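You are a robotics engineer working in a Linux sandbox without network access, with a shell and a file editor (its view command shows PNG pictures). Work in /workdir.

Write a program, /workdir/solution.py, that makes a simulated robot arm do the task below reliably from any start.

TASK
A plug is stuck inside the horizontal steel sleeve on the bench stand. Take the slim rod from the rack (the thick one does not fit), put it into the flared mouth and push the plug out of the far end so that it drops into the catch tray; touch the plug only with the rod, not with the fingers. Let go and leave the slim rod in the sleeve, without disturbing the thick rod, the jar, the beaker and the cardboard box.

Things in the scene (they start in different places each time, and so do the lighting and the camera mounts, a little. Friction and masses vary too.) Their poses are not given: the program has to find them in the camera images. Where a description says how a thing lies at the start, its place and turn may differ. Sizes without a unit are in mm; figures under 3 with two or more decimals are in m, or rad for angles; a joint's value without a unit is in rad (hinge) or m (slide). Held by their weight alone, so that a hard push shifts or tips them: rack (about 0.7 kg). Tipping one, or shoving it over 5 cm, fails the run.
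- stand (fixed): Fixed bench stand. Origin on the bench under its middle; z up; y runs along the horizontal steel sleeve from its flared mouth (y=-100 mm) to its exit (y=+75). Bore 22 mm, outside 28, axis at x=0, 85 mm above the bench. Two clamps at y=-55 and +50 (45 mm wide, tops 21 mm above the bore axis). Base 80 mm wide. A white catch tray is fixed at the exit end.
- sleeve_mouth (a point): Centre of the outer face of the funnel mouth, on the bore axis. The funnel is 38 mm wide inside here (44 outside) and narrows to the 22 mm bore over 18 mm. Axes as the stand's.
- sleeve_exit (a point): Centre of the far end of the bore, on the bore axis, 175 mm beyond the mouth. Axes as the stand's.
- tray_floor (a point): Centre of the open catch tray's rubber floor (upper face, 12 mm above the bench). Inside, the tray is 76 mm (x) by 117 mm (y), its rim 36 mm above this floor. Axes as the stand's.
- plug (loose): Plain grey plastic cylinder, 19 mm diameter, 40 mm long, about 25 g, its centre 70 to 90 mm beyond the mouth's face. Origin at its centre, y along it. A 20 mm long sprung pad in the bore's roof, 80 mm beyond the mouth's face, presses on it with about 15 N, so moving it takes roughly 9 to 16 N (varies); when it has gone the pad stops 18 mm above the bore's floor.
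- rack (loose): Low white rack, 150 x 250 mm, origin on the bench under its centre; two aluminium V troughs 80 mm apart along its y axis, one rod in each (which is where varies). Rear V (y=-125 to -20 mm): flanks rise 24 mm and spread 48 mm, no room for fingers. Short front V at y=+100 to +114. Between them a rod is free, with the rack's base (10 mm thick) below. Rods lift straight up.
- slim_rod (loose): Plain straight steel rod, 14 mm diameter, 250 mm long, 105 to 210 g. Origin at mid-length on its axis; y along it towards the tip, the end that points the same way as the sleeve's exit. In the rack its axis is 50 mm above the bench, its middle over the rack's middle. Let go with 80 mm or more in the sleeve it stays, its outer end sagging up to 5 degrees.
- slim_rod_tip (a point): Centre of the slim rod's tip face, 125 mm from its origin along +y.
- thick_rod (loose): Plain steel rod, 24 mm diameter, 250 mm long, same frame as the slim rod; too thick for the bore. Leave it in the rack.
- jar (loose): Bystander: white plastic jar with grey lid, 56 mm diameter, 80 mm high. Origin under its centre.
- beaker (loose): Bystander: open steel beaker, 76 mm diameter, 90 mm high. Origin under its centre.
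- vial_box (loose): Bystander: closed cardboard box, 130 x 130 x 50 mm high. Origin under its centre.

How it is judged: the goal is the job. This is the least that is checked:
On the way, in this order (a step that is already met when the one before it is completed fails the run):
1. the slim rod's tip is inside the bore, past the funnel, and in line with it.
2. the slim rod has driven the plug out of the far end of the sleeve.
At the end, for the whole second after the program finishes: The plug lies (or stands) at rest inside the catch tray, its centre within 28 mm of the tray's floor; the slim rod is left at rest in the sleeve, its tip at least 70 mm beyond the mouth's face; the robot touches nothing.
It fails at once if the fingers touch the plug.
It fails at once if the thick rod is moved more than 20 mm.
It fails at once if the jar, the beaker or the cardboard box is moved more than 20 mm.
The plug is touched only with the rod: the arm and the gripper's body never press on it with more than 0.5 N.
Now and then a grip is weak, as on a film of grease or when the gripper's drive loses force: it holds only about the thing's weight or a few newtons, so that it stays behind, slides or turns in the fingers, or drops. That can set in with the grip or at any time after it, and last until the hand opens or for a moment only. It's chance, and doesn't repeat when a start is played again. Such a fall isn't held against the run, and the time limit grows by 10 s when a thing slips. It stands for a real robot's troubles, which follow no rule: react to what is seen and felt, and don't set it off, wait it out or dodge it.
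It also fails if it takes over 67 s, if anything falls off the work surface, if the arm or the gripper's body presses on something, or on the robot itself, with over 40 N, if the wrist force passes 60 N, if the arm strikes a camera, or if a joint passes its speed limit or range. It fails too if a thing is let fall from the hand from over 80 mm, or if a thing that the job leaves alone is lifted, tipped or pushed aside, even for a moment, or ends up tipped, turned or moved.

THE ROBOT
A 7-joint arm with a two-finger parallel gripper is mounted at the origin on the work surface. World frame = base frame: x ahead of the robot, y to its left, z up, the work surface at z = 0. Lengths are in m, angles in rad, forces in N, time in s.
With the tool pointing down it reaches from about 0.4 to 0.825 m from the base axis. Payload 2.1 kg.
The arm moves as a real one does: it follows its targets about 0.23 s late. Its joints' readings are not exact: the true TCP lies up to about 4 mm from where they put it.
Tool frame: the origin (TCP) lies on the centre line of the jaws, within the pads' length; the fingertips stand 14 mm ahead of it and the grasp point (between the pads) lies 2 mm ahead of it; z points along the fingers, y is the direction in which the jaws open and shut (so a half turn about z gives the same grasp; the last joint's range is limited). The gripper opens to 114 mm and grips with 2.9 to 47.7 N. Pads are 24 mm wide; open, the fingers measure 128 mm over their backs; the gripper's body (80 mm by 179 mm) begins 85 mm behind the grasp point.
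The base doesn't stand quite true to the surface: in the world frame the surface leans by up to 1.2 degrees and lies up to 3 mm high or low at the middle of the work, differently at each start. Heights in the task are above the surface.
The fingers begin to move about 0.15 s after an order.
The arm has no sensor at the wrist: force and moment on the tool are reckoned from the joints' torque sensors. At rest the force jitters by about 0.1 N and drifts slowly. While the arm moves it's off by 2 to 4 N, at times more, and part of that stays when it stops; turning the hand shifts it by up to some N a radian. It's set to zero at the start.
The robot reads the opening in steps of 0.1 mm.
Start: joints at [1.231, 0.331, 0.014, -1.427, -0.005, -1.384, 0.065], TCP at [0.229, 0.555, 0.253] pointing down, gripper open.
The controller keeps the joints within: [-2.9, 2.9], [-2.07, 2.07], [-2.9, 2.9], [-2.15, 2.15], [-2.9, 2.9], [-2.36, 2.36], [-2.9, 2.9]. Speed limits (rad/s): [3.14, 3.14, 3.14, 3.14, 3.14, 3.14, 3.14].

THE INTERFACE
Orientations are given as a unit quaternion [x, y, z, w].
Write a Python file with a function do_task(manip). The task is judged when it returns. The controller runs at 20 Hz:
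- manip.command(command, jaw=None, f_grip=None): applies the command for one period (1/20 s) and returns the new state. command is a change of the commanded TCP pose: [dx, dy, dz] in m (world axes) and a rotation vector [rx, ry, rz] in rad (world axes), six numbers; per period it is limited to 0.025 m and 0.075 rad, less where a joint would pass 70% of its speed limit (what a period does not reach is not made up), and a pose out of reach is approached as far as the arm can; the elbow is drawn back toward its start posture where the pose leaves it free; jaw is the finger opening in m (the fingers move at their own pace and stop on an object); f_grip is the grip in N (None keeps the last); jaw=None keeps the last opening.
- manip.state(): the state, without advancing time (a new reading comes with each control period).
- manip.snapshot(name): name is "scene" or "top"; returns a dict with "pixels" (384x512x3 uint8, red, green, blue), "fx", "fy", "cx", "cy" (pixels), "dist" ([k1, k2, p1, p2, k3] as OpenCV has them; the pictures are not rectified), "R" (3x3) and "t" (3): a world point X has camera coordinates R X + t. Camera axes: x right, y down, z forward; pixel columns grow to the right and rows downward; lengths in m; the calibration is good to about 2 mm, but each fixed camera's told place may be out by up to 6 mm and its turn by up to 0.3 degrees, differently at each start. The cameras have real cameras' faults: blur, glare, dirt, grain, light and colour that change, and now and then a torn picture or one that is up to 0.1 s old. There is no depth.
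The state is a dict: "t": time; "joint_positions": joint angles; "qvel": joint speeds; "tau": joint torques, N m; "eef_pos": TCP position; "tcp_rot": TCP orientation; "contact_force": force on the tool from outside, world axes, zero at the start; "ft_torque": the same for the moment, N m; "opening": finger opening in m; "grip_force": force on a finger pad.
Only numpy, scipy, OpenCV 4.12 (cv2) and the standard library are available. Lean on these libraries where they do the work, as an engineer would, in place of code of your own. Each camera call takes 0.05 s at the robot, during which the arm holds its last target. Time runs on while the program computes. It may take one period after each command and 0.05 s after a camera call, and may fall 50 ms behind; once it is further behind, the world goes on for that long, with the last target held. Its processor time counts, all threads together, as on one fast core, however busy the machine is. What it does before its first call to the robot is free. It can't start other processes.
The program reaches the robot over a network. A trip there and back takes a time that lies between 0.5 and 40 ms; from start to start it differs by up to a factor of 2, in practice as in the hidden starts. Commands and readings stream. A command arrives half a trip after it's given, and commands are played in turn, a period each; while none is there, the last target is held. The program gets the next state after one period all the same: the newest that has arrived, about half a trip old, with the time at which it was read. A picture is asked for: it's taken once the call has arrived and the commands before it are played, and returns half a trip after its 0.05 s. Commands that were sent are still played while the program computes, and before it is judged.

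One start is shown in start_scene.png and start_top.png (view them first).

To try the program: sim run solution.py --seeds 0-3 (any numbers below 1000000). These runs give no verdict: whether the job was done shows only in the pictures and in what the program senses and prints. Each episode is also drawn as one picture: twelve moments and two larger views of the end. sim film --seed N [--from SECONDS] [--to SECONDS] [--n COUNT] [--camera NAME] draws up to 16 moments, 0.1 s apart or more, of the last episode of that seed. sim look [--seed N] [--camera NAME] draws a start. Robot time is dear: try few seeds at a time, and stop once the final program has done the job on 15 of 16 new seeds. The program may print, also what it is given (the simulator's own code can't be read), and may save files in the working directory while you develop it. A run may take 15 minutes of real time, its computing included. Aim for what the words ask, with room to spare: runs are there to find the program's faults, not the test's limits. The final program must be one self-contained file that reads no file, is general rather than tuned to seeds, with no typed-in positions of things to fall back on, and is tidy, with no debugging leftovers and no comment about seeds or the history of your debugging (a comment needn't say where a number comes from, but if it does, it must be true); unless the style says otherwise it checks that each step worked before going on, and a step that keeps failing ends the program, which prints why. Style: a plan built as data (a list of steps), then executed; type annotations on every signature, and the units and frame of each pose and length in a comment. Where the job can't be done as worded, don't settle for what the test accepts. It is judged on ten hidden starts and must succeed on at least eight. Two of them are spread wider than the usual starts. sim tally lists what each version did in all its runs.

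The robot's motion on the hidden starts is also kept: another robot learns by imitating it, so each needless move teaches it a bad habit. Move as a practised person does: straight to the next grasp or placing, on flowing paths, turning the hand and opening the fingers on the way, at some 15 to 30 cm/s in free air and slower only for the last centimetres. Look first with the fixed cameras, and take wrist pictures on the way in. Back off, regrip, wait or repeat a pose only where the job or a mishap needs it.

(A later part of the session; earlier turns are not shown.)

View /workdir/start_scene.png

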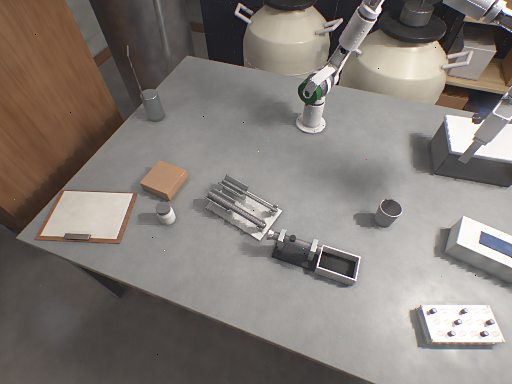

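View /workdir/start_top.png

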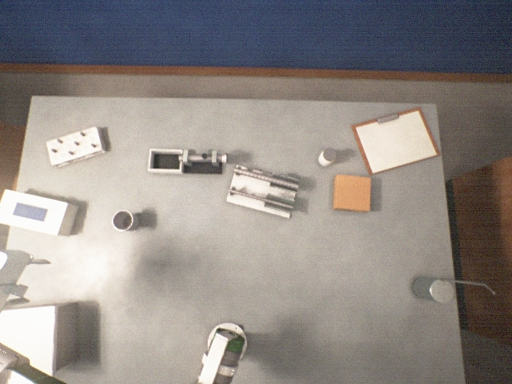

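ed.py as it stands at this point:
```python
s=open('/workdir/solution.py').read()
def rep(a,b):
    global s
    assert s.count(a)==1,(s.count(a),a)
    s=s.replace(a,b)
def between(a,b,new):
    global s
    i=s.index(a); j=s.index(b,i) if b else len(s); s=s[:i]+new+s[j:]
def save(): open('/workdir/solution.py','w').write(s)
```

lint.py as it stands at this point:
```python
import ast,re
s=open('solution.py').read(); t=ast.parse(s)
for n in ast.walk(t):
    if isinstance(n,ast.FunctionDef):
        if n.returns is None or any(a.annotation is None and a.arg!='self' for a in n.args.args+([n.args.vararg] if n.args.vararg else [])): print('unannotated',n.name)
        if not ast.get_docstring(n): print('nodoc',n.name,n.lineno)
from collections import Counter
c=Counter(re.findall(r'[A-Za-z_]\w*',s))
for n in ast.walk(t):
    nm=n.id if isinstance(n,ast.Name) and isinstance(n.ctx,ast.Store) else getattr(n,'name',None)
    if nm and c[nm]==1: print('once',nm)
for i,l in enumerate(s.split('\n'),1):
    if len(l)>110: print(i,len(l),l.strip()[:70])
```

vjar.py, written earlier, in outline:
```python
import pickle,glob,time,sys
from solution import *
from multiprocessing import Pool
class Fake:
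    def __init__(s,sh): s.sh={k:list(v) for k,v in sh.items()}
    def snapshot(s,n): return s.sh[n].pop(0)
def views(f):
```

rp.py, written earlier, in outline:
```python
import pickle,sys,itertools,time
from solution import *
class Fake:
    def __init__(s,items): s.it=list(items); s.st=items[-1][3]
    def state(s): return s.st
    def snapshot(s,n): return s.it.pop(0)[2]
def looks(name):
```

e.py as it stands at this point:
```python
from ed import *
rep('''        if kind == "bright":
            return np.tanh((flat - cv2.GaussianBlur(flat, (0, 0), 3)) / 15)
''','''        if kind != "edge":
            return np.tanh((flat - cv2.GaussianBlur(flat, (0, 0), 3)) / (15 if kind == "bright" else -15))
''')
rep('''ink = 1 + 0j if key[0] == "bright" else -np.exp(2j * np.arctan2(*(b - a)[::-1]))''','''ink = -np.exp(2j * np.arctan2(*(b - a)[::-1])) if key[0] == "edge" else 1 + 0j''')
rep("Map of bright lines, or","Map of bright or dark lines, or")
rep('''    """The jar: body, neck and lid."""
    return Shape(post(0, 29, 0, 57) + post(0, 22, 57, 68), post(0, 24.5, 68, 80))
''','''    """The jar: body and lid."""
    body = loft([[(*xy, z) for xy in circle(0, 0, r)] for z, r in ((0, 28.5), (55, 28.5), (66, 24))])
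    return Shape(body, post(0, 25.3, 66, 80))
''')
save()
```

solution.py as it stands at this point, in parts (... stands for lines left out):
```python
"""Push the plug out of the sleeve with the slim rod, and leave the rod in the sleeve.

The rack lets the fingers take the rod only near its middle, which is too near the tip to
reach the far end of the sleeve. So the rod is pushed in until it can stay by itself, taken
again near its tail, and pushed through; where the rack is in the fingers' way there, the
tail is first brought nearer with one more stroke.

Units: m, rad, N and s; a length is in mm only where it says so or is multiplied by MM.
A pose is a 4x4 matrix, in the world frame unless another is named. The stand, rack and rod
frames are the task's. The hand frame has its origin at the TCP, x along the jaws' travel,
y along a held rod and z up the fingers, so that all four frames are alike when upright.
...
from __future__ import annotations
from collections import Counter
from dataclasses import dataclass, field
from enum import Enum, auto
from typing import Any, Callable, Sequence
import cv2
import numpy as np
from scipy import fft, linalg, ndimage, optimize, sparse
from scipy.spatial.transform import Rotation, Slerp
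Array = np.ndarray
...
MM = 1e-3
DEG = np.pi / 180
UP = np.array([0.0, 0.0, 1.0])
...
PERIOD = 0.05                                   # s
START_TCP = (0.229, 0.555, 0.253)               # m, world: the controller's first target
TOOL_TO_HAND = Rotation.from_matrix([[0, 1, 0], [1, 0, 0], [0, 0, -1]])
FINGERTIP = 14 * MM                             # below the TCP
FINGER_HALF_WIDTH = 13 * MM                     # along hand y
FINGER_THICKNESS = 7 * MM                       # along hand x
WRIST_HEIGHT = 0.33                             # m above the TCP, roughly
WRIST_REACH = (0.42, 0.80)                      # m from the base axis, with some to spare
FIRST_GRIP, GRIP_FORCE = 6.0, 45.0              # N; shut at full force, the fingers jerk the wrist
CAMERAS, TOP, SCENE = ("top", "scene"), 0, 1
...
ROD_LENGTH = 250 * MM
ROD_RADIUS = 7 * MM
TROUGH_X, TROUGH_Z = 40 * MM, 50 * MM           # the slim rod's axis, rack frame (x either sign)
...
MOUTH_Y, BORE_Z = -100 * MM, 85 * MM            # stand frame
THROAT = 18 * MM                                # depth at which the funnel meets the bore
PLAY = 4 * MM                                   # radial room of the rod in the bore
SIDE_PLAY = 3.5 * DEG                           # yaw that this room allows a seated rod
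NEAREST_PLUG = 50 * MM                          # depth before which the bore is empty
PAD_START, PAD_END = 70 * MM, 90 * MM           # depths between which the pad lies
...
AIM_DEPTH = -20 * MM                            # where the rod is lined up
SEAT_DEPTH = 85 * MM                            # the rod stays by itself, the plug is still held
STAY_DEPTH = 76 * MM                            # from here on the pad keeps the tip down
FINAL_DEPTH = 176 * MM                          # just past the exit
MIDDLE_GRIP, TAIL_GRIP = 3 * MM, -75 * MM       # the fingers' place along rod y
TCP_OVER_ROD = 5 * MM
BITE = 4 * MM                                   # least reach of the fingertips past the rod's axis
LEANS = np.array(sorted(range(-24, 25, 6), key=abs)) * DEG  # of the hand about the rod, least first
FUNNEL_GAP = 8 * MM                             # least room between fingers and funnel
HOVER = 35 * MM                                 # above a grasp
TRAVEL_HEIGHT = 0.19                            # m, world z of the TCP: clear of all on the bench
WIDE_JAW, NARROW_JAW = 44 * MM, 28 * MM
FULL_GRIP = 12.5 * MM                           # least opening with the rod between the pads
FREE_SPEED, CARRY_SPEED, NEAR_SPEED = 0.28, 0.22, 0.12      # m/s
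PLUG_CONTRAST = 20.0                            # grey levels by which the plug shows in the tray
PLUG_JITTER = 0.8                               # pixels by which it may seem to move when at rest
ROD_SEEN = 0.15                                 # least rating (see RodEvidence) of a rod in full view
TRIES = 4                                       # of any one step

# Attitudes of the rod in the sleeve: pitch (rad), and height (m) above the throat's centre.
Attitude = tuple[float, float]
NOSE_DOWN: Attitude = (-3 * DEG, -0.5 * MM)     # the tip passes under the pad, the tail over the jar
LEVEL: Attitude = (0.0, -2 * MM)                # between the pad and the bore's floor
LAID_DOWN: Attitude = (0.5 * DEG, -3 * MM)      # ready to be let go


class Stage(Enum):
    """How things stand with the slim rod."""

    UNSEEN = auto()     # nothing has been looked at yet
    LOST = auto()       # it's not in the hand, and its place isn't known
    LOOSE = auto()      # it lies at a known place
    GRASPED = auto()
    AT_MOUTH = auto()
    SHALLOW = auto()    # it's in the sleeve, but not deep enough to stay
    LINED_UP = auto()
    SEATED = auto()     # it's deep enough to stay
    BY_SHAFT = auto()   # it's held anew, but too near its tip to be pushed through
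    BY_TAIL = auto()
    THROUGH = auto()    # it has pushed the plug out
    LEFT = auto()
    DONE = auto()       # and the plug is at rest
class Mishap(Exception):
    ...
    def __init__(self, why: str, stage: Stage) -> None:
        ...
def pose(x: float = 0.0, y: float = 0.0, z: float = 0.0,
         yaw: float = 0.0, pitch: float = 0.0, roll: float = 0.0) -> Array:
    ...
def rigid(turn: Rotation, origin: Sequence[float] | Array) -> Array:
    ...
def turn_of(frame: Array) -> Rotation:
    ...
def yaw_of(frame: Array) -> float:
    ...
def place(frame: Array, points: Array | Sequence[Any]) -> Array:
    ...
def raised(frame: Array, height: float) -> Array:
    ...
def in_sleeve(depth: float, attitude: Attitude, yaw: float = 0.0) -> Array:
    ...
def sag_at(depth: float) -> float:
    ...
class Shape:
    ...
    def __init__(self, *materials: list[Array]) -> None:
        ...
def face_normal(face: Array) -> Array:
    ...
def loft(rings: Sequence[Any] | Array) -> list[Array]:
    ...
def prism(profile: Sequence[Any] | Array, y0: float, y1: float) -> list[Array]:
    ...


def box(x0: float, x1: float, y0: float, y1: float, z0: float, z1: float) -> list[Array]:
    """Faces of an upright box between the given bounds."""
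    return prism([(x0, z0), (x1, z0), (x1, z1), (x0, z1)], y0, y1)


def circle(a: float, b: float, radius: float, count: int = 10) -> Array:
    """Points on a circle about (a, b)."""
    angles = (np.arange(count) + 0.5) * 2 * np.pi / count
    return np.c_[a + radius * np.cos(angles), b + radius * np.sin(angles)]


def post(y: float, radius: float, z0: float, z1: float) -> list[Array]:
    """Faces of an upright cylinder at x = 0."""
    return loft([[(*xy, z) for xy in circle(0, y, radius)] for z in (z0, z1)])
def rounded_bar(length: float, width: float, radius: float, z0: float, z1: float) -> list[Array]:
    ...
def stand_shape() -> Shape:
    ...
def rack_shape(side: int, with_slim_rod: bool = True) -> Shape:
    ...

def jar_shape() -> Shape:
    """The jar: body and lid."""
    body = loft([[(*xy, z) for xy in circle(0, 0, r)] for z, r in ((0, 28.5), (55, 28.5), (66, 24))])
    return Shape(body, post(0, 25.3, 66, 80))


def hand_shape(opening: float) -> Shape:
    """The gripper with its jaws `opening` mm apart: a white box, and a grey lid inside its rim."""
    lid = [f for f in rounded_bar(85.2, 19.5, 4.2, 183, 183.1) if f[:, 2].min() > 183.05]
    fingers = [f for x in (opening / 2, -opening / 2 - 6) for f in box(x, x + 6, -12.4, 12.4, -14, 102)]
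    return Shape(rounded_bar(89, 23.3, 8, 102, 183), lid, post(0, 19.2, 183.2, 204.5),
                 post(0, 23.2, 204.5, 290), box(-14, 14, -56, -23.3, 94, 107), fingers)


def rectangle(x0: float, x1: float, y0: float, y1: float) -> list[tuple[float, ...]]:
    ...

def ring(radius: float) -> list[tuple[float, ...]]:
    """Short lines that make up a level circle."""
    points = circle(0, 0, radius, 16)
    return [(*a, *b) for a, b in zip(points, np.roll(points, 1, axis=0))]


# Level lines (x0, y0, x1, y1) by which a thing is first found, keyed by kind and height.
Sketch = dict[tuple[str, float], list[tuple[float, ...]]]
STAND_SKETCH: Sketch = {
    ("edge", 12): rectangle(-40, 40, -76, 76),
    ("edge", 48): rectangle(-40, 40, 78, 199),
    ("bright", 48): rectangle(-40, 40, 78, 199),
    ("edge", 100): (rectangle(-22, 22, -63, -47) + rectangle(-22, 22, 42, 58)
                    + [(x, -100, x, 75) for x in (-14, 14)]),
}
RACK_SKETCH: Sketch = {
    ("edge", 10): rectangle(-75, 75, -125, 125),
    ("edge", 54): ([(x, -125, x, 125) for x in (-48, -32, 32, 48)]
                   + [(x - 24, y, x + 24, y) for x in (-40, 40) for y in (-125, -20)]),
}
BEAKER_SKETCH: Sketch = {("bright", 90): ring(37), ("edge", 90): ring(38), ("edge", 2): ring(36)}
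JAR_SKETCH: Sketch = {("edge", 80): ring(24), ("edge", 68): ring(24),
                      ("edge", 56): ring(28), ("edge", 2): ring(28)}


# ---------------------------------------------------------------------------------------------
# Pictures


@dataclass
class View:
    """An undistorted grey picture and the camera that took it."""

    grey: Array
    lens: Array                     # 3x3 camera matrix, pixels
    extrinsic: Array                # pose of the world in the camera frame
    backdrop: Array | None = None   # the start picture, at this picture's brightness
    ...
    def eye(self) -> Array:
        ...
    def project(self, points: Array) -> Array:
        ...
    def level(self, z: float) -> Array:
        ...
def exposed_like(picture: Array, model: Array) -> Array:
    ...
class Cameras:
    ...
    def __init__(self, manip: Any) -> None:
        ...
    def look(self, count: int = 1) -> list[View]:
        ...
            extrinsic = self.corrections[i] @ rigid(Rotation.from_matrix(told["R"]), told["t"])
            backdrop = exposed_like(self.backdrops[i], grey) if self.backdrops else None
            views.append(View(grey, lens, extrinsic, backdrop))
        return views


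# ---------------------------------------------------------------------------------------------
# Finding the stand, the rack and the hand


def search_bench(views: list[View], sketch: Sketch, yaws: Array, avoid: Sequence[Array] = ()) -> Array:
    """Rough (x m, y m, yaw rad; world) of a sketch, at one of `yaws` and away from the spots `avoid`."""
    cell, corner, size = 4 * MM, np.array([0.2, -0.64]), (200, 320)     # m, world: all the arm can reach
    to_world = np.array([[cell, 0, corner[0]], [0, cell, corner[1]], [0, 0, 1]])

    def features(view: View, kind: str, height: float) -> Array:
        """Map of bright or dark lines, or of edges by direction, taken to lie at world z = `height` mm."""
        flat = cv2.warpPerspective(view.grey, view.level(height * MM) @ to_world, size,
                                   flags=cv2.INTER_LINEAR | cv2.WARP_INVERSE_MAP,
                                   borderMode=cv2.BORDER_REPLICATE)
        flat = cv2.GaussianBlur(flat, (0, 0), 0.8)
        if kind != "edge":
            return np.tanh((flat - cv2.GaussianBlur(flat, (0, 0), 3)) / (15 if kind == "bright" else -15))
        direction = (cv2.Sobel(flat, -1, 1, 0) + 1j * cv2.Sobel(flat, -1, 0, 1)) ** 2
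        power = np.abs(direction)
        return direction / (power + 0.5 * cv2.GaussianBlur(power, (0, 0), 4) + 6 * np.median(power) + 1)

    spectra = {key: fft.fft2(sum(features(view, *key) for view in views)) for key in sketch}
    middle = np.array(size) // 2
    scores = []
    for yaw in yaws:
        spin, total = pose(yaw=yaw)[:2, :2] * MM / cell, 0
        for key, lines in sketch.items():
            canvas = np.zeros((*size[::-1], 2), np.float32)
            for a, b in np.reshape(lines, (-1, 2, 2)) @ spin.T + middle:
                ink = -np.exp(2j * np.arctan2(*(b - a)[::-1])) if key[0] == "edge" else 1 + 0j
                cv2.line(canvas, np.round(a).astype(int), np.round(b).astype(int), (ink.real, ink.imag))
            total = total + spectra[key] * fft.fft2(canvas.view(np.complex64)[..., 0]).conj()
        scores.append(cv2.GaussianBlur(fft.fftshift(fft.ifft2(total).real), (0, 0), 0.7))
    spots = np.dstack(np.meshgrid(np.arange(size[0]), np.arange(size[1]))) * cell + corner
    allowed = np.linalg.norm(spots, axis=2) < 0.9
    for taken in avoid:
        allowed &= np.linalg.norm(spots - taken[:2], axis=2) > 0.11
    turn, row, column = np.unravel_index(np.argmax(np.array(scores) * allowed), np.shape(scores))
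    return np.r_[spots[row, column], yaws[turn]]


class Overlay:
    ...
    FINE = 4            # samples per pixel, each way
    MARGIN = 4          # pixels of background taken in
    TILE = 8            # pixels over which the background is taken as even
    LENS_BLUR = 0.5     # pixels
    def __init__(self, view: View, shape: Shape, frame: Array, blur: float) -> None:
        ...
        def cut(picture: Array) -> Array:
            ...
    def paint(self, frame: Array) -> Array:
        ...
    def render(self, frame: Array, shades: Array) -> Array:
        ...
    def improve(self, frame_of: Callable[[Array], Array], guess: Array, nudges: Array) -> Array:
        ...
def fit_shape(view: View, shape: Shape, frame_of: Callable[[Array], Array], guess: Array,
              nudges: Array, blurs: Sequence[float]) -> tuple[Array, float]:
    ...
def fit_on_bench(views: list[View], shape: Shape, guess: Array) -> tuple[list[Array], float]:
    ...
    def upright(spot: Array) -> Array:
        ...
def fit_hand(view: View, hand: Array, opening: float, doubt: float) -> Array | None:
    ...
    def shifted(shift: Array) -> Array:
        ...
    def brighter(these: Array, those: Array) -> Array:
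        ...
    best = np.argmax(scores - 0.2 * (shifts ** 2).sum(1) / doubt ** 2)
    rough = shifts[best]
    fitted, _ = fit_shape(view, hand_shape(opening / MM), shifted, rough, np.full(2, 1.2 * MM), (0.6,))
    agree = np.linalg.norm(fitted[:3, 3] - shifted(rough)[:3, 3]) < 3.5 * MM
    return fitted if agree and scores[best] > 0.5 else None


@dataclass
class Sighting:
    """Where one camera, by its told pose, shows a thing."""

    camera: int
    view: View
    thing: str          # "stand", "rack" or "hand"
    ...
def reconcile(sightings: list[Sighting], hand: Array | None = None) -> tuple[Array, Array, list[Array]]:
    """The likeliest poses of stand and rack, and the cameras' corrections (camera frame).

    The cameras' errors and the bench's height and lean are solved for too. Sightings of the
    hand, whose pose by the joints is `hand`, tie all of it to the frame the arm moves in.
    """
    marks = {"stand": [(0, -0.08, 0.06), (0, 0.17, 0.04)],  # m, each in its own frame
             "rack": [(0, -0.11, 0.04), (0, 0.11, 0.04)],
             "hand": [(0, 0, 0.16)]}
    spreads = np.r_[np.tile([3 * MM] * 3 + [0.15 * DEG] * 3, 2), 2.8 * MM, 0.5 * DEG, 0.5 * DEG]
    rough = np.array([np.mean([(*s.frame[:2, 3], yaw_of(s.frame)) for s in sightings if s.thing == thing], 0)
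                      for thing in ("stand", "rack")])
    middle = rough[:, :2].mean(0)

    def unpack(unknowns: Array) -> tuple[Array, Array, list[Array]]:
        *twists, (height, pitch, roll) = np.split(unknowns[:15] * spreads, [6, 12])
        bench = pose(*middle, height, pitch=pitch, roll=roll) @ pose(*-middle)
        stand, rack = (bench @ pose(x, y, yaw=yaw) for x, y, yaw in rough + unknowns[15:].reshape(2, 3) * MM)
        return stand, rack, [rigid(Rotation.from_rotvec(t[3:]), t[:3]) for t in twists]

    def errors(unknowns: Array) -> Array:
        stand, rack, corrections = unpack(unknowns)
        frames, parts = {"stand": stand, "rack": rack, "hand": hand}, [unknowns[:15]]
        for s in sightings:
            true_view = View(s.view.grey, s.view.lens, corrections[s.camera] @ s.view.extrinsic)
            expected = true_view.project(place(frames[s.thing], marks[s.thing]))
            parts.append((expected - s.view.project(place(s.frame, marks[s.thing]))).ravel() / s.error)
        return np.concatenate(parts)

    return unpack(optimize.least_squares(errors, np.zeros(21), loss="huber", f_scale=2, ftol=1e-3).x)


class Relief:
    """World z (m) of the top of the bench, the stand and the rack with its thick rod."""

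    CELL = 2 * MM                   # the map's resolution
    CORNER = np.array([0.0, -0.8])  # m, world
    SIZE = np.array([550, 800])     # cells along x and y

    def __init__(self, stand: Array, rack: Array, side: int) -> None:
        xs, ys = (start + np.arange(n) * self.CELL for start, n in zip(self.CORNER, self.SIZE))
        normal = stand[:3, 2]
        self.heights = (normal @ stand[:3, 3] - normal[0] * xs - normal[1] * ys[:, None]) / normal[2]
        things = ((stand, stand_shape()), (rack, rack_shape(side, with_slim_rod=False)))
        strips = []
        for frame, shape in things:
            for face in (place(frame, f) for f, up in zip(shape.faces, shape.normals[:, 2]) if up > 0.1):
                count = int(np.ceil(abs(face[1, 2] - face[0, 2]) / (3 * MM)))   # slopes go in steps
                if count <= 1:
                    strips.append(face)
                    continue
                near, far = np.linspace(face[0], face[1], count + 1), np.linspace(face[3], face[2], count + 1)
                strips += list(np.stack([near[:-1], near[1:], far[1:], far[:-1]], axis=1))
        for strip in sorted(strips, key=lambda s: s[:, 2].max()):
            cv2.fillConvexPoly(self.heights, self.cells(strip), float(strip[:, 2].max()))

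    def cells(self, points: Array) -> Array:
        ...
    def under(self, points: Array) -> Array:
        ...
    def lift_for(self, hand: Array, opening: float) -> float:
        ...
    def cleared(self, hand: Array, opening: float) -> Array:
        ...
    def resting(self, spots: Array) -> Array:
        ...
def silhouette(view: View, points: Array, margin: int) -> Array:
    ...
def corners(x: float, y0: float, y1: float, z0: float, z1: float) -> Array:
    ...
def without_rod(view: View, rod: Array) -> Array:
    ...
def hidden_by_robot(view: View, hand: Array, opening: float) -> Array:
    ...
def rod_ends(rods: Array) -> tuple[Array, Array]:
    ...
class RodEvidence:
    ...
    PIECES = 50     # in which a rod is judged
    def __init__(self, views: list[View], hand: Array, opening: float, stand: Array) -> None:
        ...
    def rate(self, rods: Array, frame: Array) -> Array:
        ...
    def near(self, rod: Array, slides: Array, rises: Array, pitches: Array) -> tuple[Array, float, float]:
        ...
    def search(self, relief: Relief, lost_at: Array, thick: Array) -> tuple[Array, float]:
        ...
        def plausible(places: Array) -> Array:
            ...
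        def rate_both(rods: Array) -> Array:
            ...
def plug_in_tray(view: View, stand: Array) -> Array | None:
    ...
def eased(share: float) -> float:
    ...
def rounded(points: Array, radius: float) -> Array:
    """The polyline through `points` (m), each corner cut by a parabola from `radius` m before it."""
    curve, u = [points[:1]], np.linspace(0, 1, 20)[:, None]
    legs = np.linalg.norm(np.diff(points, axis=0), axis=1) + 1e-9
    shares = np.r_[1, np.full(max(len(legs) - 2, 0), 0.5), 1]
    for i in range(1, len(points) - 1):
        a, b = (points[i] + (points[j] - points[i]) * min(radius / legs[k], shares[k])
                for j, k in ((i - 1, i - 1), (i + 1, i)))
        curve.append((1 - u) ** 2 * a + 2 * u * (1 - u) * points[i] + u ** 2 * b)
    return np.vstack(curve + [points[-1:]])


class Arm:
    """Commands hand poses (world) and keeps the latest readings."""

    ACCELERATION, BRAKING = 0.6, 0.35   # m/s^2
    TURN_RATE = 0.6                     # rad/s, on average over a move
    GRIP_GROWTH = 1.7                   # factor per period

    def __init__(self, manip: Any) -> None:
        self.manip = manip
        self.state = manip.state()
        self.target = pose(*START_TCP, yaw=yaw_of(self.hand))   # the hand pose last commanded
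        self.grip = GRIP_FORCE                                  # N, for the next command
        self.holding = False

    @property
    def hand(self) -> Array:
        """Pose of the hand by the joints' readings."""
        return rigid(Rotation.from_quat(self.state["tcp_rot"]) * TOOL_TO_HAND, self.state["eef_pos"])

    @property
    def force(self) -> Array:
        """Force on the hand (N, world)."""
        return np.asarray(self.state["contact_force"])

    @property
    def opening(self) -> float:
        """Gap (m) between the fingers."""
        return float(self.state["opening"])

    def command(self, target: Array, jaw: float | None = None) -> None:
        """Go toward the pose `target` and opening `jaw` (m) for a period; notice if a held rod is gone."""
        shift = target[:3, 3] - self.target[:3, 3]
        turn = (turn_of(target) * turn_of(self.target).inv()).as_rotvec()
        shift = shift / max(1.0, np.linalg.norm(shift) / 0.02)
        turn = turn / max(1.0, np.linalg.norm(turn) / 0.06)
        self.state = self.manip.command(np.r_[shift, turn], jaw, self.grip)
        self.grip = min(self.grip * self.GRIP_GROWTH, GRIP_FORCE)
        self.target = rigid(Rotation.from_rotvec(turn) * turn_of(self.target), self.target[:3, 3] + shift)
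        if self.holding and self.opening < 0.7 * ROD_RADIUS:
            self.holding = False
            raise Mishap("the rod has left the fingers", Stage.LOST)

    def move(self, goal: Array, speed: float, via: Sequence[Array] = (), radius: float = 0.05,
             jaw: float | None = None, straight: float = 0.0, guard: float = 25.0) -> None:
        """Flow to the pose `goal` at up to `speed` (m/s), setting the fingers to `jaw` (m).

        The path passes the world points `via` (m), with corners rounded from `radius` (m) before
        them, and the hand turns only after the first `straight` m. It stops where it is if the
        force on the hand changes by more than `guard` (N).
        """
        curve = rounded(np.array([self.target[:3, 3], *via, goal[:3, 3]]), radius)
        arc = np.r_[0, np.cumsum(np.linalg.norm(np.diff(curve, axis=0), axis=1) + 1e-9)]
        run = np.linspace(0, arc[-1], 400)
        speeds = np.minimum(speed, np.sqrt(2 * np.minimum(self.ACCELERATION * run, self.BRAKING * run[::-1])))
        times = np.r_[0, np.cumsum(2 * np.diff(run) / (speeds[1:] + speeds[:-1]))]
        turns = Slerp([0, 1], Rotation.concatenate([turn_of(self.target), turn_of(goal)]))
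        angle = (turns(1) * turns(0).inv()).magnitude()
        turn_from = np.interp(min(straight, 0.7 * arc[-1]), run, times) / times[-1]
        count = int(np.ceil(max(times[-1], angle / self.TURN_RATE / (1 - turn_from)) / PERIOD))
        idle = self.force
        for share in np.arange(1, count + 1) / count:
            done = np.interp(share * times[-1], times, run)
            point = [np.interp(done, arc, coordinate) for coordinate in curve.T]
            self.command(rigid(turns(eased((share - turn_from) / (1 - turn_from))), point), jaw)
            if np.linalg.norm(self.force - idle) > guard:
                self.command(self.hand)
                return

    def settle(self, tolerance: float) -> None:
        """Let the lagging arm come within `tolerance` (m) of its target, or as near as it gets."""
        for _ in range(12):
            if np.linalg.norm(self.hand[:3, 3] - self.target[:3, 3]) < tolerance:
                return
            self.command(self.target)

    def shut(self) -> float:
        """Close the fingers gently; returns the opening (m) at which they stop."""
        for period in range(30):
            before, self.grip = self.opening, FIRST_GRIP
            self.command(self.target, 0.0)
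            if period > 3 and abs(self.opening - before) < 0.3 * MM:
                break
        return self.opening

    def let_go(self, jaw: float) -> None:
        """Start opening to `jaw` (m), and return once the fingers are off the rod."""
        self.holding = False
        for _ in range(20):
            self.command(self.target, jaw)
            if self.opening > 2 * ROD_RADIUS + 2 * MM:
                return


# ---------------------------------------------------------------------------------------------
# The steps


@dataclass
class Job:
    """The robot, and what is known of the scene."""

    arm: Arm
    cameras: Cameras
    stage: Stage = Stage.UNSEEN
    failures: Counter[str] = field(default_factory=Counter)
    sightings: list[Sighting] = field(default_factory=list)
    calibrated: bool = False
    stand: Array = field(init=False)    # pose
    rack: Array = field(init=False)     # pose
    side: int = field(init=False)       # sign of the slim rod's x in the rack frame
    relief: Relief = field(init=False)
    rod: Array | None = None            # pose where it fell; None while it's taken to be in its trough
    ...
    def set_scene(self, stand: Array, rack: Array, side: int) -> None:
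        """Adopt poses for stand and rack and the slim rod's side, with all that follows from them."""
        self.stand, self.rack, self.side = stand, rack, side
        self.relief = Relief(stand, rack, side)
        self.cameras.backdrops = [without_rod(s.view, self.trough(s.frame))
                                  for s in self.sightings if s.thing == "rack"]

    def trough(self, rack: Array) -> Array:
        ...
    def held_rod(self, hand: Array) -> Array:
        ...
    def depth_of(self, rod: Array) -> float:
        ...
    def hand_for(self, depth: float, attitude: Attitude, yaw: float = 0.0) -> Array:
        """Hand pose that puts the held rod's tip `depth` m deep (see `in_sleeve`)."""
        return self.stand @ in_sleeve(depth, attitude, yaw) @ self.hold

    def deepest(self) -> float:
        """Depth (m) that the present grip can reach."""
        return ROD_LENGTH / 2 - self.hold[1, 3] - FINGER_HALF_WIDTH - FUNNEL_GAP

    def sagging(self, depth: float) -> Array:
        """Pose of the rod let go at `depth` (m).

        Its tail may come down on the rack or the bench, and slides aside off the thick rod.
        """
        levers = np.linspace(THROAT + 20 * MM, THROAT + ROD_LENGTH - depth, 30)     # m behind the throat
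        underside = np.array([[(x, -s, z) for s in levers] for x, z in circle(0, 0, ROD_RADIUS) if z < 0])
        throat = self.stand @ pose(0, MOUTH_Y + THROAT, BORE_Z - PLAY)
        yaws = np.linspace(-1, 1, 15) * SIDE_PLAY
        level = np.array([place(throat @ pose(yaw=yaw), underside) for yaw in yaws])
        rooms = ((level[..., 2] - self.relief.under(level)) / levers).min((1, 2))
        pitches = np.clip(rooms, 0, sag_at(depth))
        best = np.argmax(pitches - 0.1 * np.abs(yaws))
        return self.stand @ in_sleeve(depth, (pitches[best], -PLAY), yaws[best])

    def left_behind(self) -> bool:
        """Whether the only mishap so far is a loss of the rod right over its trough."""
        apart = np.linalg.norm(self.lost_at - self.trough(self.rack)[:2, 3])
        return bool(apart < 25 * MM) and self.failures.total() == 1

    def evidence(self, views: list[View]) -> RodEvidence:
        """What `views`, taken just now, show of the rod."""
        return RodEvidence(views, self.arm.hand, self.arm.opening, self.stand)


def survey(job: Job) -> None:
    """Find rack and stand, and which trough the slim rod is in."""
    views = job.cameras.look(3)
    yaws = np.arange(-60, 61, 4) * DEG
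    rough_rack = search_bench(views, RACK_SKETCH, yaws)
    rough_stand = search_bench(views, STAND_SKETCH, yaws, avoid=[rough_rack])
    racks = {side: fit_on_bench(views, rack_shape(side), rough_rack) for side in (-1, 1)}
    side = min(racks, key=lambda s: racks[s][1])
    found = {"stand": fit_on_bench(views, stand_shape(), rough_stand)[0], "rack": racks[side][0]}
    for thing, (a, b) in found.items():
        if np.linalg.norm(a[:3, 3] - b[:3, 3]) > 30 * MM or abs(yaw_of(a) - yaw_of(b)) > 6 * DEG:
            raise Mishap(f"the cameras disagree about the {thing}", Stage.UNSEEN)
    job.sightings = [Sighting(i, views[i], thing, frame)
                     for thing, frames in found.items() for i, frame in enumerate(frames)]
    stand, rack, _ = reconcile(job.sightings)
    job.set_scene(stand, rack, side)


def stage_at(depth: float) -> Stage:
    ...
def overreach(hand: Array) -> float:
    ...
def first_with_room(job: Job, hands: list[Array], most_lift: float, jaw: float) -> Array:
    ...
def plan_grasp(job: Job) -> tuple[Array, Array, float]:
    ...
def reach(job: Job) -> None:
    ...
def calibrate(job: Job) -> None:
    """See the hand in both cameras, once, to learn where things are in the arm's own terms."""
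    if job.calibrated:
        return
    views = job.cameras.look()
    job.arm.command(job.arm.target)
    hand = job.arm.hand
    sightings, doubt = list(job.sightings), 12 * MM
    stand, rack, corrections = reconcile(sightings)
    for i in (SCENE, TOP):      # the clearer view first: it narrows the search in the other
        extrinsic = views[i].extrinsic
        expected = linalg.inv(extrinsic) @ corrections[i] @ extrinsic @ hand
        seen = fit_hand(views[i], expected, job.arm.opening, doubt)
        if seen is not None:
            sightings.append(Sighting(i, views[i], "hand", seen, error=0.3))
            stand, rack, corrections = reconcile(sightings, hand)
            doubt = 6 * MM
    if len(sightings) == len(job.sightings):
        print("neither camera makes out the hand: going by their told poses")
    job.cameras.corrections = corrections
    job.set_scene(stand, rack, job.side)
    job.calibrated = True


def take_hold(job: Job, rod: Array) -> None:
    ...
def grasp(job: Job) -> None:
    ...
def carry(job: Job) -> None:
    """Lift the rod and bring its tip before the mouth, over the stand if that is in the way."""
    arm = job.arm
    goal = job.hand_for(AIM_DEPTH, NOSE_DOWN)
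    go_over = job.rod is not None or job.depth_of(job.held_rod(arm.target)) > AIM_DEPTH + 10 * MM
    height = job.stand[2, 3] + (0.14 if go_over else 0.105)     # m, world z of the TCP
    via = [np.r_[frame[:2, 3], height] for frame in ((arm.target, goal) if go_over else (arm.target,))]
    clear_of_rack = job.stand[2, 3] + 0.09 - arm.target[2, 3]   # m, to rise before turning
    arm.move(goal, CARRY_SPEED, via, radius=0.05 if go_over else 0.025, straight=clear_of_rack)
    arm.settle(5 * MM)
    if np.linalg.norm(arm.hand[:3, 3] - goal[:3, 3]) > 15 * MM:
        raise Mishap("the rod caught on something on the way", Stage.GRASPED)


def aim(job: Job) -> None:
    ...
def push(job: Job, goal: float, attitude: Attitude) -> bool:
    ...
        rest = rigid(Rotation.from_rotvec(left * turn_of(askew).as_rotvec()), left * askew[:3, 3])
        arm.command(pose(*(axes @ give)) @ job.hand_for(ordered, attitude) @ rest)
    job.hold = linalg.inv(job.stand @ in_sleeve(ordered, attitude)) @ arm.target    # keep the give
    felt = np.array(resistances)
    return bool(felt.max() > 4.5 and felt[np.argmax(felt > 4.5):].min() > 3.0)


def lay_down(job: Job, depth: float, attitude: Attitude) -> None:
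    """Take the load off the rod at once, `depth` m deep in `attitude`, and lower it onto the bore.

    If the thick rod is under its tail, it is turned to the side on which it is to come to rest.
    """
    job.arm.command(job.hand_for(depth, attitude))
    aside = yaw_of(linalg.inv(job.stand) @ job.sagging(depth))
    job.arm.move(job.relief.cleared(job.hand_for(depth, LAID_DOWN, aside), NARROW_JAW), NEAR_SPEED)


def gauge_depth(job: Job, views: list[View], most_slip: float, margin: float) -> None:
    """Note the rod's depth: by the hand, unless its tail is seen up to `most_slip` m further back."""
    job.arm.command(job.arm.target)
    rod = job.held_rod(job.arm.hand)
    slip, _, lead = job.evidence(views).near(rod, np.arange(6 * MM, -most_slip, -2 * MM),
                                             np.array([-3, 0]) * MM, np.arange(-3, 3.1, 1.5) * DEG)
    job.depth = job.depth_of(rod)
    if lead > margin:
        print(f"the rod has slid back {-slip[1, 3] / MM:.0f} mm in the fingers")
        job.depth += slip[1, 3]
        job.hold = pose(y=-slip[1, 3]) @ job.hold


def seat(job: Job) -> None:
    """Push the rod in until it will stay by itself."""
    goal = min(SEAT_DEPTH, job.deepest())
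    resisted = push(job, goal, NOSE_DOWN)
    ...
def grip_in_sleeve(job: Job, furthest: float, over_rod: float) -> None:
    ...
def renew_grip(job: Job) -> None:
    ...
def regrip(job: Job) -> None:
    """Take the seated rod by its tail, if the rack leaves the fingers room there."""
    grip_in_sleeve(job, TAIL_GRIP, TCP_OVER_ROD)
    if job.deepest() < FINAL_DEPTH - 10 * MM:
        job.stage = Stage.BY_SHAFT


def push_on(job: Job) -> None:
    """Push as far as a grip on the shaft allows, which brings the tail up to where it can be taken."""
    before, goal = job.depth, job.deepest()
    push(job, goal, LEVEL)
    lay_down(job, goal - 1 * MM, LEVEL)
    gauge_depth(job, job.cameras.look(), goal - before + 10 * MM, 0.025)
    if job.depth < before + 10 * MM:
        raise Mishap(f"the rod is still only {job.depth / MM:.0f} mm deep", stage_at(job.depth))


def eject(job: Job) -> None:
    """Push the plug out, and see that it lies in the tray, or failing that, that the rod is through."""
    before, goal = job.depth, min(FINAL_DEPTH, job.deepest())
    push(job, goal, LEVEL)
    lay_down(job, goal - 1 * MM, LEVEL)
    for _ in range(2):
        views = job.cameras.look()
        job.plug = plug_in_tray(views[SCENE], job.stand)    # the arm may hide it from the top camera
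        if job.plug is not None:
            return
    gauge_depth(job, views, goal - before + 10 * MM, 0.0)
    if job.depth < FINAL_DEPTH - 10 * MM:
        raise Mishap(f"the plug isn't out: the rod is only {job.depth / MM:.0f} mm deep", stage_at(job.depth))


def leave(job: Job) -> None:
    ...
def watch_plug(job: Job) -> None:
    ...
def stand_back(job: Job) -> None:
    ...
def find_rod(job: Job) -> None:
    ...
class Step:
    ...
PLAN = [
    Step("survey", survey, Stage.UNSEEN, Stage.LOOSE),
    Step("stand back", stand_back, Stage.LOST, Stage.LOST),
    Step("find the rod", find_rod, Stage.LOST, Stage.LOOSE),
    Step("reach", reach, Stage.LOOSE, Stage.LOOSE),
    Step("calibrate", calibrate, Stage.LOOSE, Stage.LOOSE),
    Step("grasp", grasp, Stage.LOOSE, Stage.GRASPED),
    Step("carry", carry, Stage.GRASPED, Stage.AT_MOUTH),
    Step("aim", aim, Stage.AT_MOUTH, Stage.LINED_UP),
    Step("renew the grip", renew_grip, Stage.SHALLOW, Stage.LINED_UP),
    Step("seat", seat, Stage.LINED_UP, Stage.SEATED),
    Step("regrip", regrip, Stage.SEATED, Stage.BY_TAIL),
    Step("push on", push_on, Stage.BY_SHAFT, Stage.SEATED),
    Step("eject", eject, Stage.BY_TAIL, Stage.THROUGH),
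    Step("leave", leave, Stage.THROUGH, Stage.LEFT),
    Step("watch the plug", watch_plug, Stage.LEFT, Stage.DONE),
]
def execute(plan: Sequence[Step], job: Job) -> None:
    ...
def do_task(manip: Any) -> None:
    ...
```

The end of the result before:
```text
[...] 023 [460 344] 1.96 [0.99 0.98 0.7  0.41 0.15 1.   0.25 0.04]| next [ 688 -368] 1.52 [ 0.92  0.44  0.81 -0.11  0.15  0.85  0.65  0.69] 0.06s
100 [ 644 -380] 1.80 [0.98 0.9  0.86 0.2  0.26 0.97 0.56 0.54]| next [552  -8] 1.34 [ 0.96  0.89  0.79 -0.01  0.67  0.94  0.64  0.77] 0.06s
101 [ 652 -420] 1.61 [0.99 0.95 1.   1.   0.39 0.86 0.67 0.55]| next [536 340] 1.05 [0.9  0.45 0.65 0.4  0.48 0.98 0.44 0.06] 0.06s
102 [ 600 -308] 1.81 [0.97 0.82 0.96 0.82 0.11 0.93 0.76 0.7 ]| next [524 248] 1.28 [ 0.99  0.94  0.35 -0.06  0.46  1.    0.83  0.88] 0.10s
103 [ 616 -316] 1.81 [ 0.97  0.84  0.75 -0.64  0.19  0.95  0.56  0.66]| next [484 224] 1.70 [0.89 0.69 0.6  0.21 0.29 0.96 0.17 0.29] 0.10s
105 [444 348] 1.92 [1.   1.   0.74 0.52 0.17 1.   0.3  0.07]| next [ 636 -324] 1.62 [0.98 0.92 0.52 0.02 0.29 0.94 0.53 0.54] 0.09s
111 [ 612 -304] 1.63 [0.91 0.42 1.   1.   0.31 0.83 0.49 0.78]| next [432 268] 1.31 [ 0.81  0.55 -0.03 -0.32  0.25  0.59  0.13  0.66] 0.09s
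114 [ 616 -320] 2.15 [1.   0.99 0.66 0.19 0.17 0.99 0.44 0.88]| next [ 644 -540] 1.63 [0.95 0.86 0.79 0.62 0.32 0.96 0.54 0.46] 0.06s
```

```bash
cd /workdir && export OMP_NUM_THREADS=1 OPENBLAS_NUM_THREADS=1; cat > e.py <<'X'
from ed import *
# undo the sketch attempts
between('BEAKER_SKETCH: Sketch','# ------','\n\n')
between('def ring(','# Level lines (x0','')
rep('''def circle(a: float, b: float, radius: float, count: int = 10) -> Array:
    """Points on a circle about (a, b)."""
    angles = (np.arange(count) + 0.5) * 2 * np.pi / count
''','''def circle(a: float, b: float, radius: float) -> Array:
    """Ten points on a circle about (a, b)."""
    angles = (np.arange(10) + 0.5) * np.pi / 5
''')
rep('''        if kind != "edge":
            return np.tanh((flat - cv2.GaussianBlur(flat, (0, 0), 3)) / (15 if kind == "bright" else -15))
''','''        if kind == "bright":
            return np.tanh((flat - cv2.GaussianBlur(flat, (0, 0), 3)) / 15)
''')
rep("Map of bright or dark lines, or","Map of bright lines, or")
rep('''def search_bench(views: list[View], sketch: Sketch, yaws: Array, avoid: Sequence[Array] = ()) -> Array:
    """Rough (x m, y m, yaw rad; world) of a sketch, at one of `yaws` and away from the spots `avoid`."""
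''','''def search_bench(views: list[View], sketch: Sketch, avoid: Array | None = None) -> Array:
    """Rough (x m, y m, yaw rad; world) of a sketch, away from the world point `avoid` (x, y)."""
''')
rep('''    middle = np.array(size) // 2
''','''    middle = np.array(size) // 2
    yaws = np.arange(-60, 61, 4) * DEG
''')
rep('''    for taken in avoid:
        allowed &= np.linalg.norm(spots - taken[:2], axis=2) > 0.11
''','''    if avoid is not None:
        allowed &= np.linalg.norm(spots - avoid, axis=2) > 0.11
''')
rep('''    yaws = np.arange(-60, 61, 4) * DEG
    rough_rack = search_bench(views, RACK_SKETCH, yaws)
    rough_stand = search_bench(views, STAND_SKETCH, yaws, avoid=[rough_rack])
''','''    rough_rack = search_bench(views, RACK_SKETCH)
    rough_stand = search_bench(views, STAND_SKETCH, avoid=rough_rack[:2])
''')
between('''    body = loft([[(*xy, z) for xy in circle(0, 0, r)]''','def hand_shape(','''    return Shape(post(0, 29, 0, 62), post(0, 25.3, 62, 80))


''')
# the jar
rep("# Finding the stand, the rack and the hand","# Finding the stand, the rack, the jar and the hand")
rep('''@dataclass
class Sighting:''','''def find_jar(view: View, stand: Array) -> Array | None:
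    """Pose of the jar in the stand frame, if a slanting view shows it on the mouth's side of the stand.

    In any light it has an even lid, a dark rim below that, and then a brighter shoulder and body.
    """
    view = View(view.grey, view.lens, view.extrinsic @ stand)
    grey = cv2.GaussianBlur(np.log(np.maximum(view.grey, 0) + 10), (0, 0), 0.5)
    spots = np.dstack(np.meshgrid(np.arange(-0.25, 0.25, 3 * MM), MOUTH_Y - np.arange(0, 0.6, 3 * MM)))
    toward = np.exp(1j * np.angle((view.eye[:2] - spots) @ (1, 1j)))

    def shades(radius: float, height: float, angles: Array) -> Array:
        """Per angle (rad from the camera's side) and spot, the shade at `radius` and `height` (mm)."""
        steps = radius * MM * toward * np.exp(1j * angles)[:, None, None]
        points = (spots + np.stack([steps.real, steps.imag], -1)).astype(np.float32)
        return np.array([cv2.remap(grey, cv2.perspectiveTransform(p, view.level(height * MM)), None,
                                   cv2.INTER_LINEAR, borderMode=cv2.BORDER_REPLICATE) for p in points])

    def contrast(these: Array, those: Array) -> Array:
        return np.tanh((these - those) / 0.15)

    front = np.linspace(-66, 66, 7) * DEG
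    lid = shades(18, 80, np.r_[front, np.pi + front[::2]])
    rim, shoulder, body, foot, bench = (shades(radius, height, front) for radius, height in
                                        ((24.5, 72), (27, 57), (28, 42), (28, 10), (35, 0)))
    alike = (contrast(shoulder, rim) + (contrast(lid[:len(front)], rim) + contrast(body, rim)) / 2
             + np.abs(contrast(foot, bench)) / 2 - np.abs(contrast(body, foot)))
    scores = alike.mean(0) + contrast(shoulder, rim).min(0) / 2 - np.tanh(lid.std(0) / 0.08)
    return pose(*spots.reshape(-1, 2)[scores.argmax()]) if scores.max() > 1.1 else None


@dataclass
class Sighting:''')
rep('''the stand and the rack with its thick rod."""''','''the stand, the rack with its thick rod, and the jar."""''')
rep('''    def __init__(self, stand: Array, rack: Array, side: int) -> None:
''','''    def __init__(self, stand: Array, rack: Array, side: int, jar: Array | None) -> None:
        """`jar` is a pose in the stand frame; `side` is the sign of the slim rod's x in the rack."""
''')
rep('''        things = ((stand, stand_shape()), (rack, rack_shape(side, with_slim_rod=False)))
''','''        things = [(stand, stand_shape()), (rack, rack_shape(side, with_slim_rod=False))]
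        if jar is not None:
            things.append((stand @ jar, jar_shape()))
''')
rep("Relief(stand, rack, side)","Relief(stand, rack, side, self.jar)")
rep('''    relief: Relief = field(init=False)
''','''    jar: Array | None = None            # pose in the stand frame, if it's on the mouth's side
    relief: Relief = field(init=False)
''')
rep('''    job.cameras.corrections = corrections
''','''    job.cameras.corrections = corrections
    start = next(s.view for s in job.sightings if s.camera == SCENE)
    job.jar = find_jar(View(start.grey, start.lens, corrections[SCENE] @ start.extrinsic), stand)
''')
between('NOSE_DOWN: Attitude','''

class Stage''','''NOSE_DOWN: Attitude = (-4.5 * DEG, 1 * MM)      # the tip passes under the pad, the fingers over the jar
LEVEL: Attitude = (0.0, -2 * MM)                # between the pad and the bore's floor
TAIL_UP: Attitude = (-1.7 * DEG, 0.7 * MM)      # the same, with the tail just above the jar's lid
LAID_DOWN: Attitude = (0.5 * DEG, -3 * MM)      # ready to be let go
''')
between('    def sagging(','    def left_behind(','''    def sagging(self, depth: float) -> Array:
        """Pose of the rod let go at `depth` (m).

        Its tail may come down on the jar, the rack or the bench, and slides aside off the thick rod.
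        """
        levers = np.linspace(THROAT + 20 * MM, THROAT + ROD_LENGTH - depth - 4 * MM, 40)   # behind the throat
        underside = np.array([[(x, -s, z) for s in levers] for x, z in circle(0, 0, ROD_RADIUS) if z < 0])
        throat = self.stand @ pose(0, MOUTH_Y + THROAT, BORE_Z - PLAY)
        yaws = np.linspace(-1, 1, 15) * SIDE_PLAY
        level = np.array([place(throat @ pose(yaw=yaw), underside) for yaw in yaws])
        rooms = level[..., 2] - self.relief.under(level)
        # A sinking tail turns the rod about the throat, a raised one about the tip.
        slopes = rooms / np.where(rooms > 0, levers, levers + depth - THROAT)
        pitches = np.minimum(slopes.min((1, 2)), sag_at(depth))
        best = np.argmax(pitches - 0.1 * np.abs(yaws))
        rise = -PLAY - min(pitches[best], 0) * (depth - THROAT)
        return self.stand @ in_sleeve(depth, (pitches[best], rise), yaws[best])

    def over_jar(self, depth: float) -> bool:
        """Whether the tail of a rod that is `depth` m deep is over the jar, or nearly."""
        if self.jar is None:
            return False
        beyond_tail = max(MOUTH_Y + depth - ROD_LENGTH - self.jar[1, 3], 0)
        return bool(np.hypot(self.jar[0, 3], beyond_tail) < 40 * MM)

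''')
between('def lay_down(','def gauge_depth(','''def lay_down(job: Job, depth: float, attitude: Attitude) -> None:
    """Take the load off the rod at once, `depth` m deep in `attitude`, and lower it to be let go.

    If the thick rod is under its tail, it is turned to the side on which it is to come to rest.
    """
    job.arm.command(job.hand_for(depth, attitude))
    aside = yaw_of(linalg.inv(job.stand) @ job.sagging(depth))
    goal = job.hand_for(depth, TAIL_UP if job.over_jar(depth) else LAID_DOWN, aside)
    job.arm.move(job.relief.cleared(goal, NARROW_JAW), NEAR_SPEED)


def stroke(job: Job, goal: float) -> None:
    """Push the seated rod on until it's `goal` m deep, and lay it down."""
    attitude = TAIL_UP if job.over_jar(job.depth) else LEVEL
    if attitude is TAIL_UP:     # off the lid first, so as not to drag the jar along
        aside = yaw_of(linalg.inv(job.stand) @ job.sagging(job.depth))
        job.arm.move(job.hand_for(job.depth, NOSE_DOWN, aside), NEAR_SPEED)
    push(job, goal, attitude)
    lay_down(job, goal - 1 * MM, attitude)


''')
rep('''    before, goal = job.depth, job.deepest()
    push(job, goal, LEVEL)
    lay_down(job, goal - 1 * MM, LEVEL)
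''','''    before, goal = job.depth, job.deepest()
    stroke(job, goal)
''')
rep('''    push(job, goal, LEVEL)
    lay_down(job, goal - 1 * MM, LEVEL)
''','''    stroke(job, goal)
''')
rep("(0.14 if go_over else 0.105)","(0.14 if go_over else 0.11) ")
rep("where the rack is in the fingers' way there","where something is in the fingers' way there")
rep("if the rack leaves the fingers room there","if the fingers have room there")
save()
X
python3 e.py; python3 lint.py | grep -v nodoc; sed -n '/^RACK_SKETCH/,/^# Pictures/p' solution.py
cat > vjar5.py <<'X'
from vjar import *
import solution
from rp import Fake as F2
def two(f):
    V=views(f)
    class C:
        def look(s,n): return V
    job=Job(None,C()); survey(job); stand,rack,cor=reconcile(job.sightings); v=View(V[1].grey,V[1].lens,cor[1]@V[1].extrinsic); t=time.time(); J=find_jar(v,stand); t=time.time()-t
    T=stand@J; o=[]; job.jar=J; job.set_scene(stand,rack,job.side)
    for i in(0,1):
        v=View(V[i].grey,V[i].lens,cor[i]@V[i].extrinsic)
        u,w=v.project(place(T,(0,0,.04))); im=cv2.resize(np.dstack([cv2.getRectSubPix(v.grey,(44,44),(float(u),float(w)))]*3).clip(0,255).astype(np.uint8),None,fx=4,fy=4,interpolation=cv2.INTER_CUBIC)
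        for p in ((v.project(place(T,[(x*MM,y*MM,.08) for x,y in circle(0,0,24.5)]))-[u,w]+22)*4-.5).round().astype(int): cv2.circle(im,p,1,(0,0,255),-1)
        o.append(im)
    return '%s %s %s sag %s %.2fs'%(f[-7:-4],J[:2,3]*1e3,job.over_jar(.083),turn_of(linalg.inv(stand)@job.sagging(.083)).as_euler('ZXY',True)[:2]*10,t),np.hstack(o)
with Pool(4) as p: R=p.map(two,FILES)
print(*[r[0] for r in R],sep='\n'); I=[r[1] for r in R]; I+=[I[0]*0]*(-len(I)%5)
cv2.imwrite('v.png',np.vstack([np.hstack(I[i:i+5]) for i in range(0,len(I),5)]))
X
sed -i 's/^from rp import.*//; s/^def two/np.set_printoptions(precision=0)\ndef two/' vjar5.py; python3 vjar5.py
```

View /workdir/v.png

```text
once do_task
once annotations
once numpy
RACK_SKETCH: Sketch = {
    ("edge", 10): rectangle(-75, 75, -125, 125),
    ("edge", 54): ([(x, -125, x, 125) for x in (-48, -32, 32, 48)]
                   + [(x - 24, y, x + 24, y) for x in (-40, 40) for y in (-125, -20)]),
}


# ---------------------------------------------------------------------------------------------
# Pictures
000 [-250. -688.] False sag [-0. 44.] 0.05s
001 [ -13. -556.] False sag [-0. 44.] 0.06s
002 [  26. -439.] False sag [-0. 44.] 0.05s
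003 [ -22. -343.] False sag [-0. 44.] 0.05s
004 [  98. -295.] False sag [ 0. 44.] 0.06s
005 [  65. -493.] False sag [-0. 44.] 0.04s
006 [  -7. -478.] False sag [ 0. 44.] 0.05s
007 [ 125. -526.] False sag [ 0. 44.] 0.05s
008 [ -13. -595.] False sag [-0. 44.] 0.04s
009 [ -49. -379.] False sag [ 0. 44.] 0.05s
010 [  71. -469.] False sag [ 0. 44.] 0.05s
011 [ -67. -325.] False sag [ 0. 44.] 0.05s
012 [ 179. -556.] False sag [ 0. 44.] 0.05s
013 [  29. -316.] False sag [ 0. 44.] 0.06s
014 [ -64. -370.] False sag [ 0. 44.] 0.05s
015 [ 164. -532.] False sag [-0. 44.] 0.05s
016 [ -82. -379.] False sag [ 0. 44.] 0.05s
017 [ -10. -472.] False sag [ 0. 44.] 0.05s
018 [ 137. -481.] False sag [ 0. 44.] 0.05s
019 [ 122. -568.] False sag [ 0. 44.] 0.05s
020 [ -82. -325.] False sag [ 0. 44.] 0.05s
021 [  74. -493.] False sag [ 0. 44.] 0.04s
022 [ -91. -457.] False sag [ 0. 44.] 0.06s
023 [  92. -415.] False sag [-0. 44.] 0.04s
100 [ 152. -562.] False sag [-35.  44.] 0.05s
101 [ -25. -478.] False sag [-0. 44.] 0.04s
102 [  41. -364.] False sag [ 0. 44.] 0.06s
103 [ -88. -472.] False sag [-0. 44.] 0.06s
105 [ -34. -370.] False sag [-0. 44.] 0.06s
111 [  29. -424.] False sag [-0. 44.] 0.06s
114 [  -1. -268.] True sag [  0. -15.] 0.06s
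```

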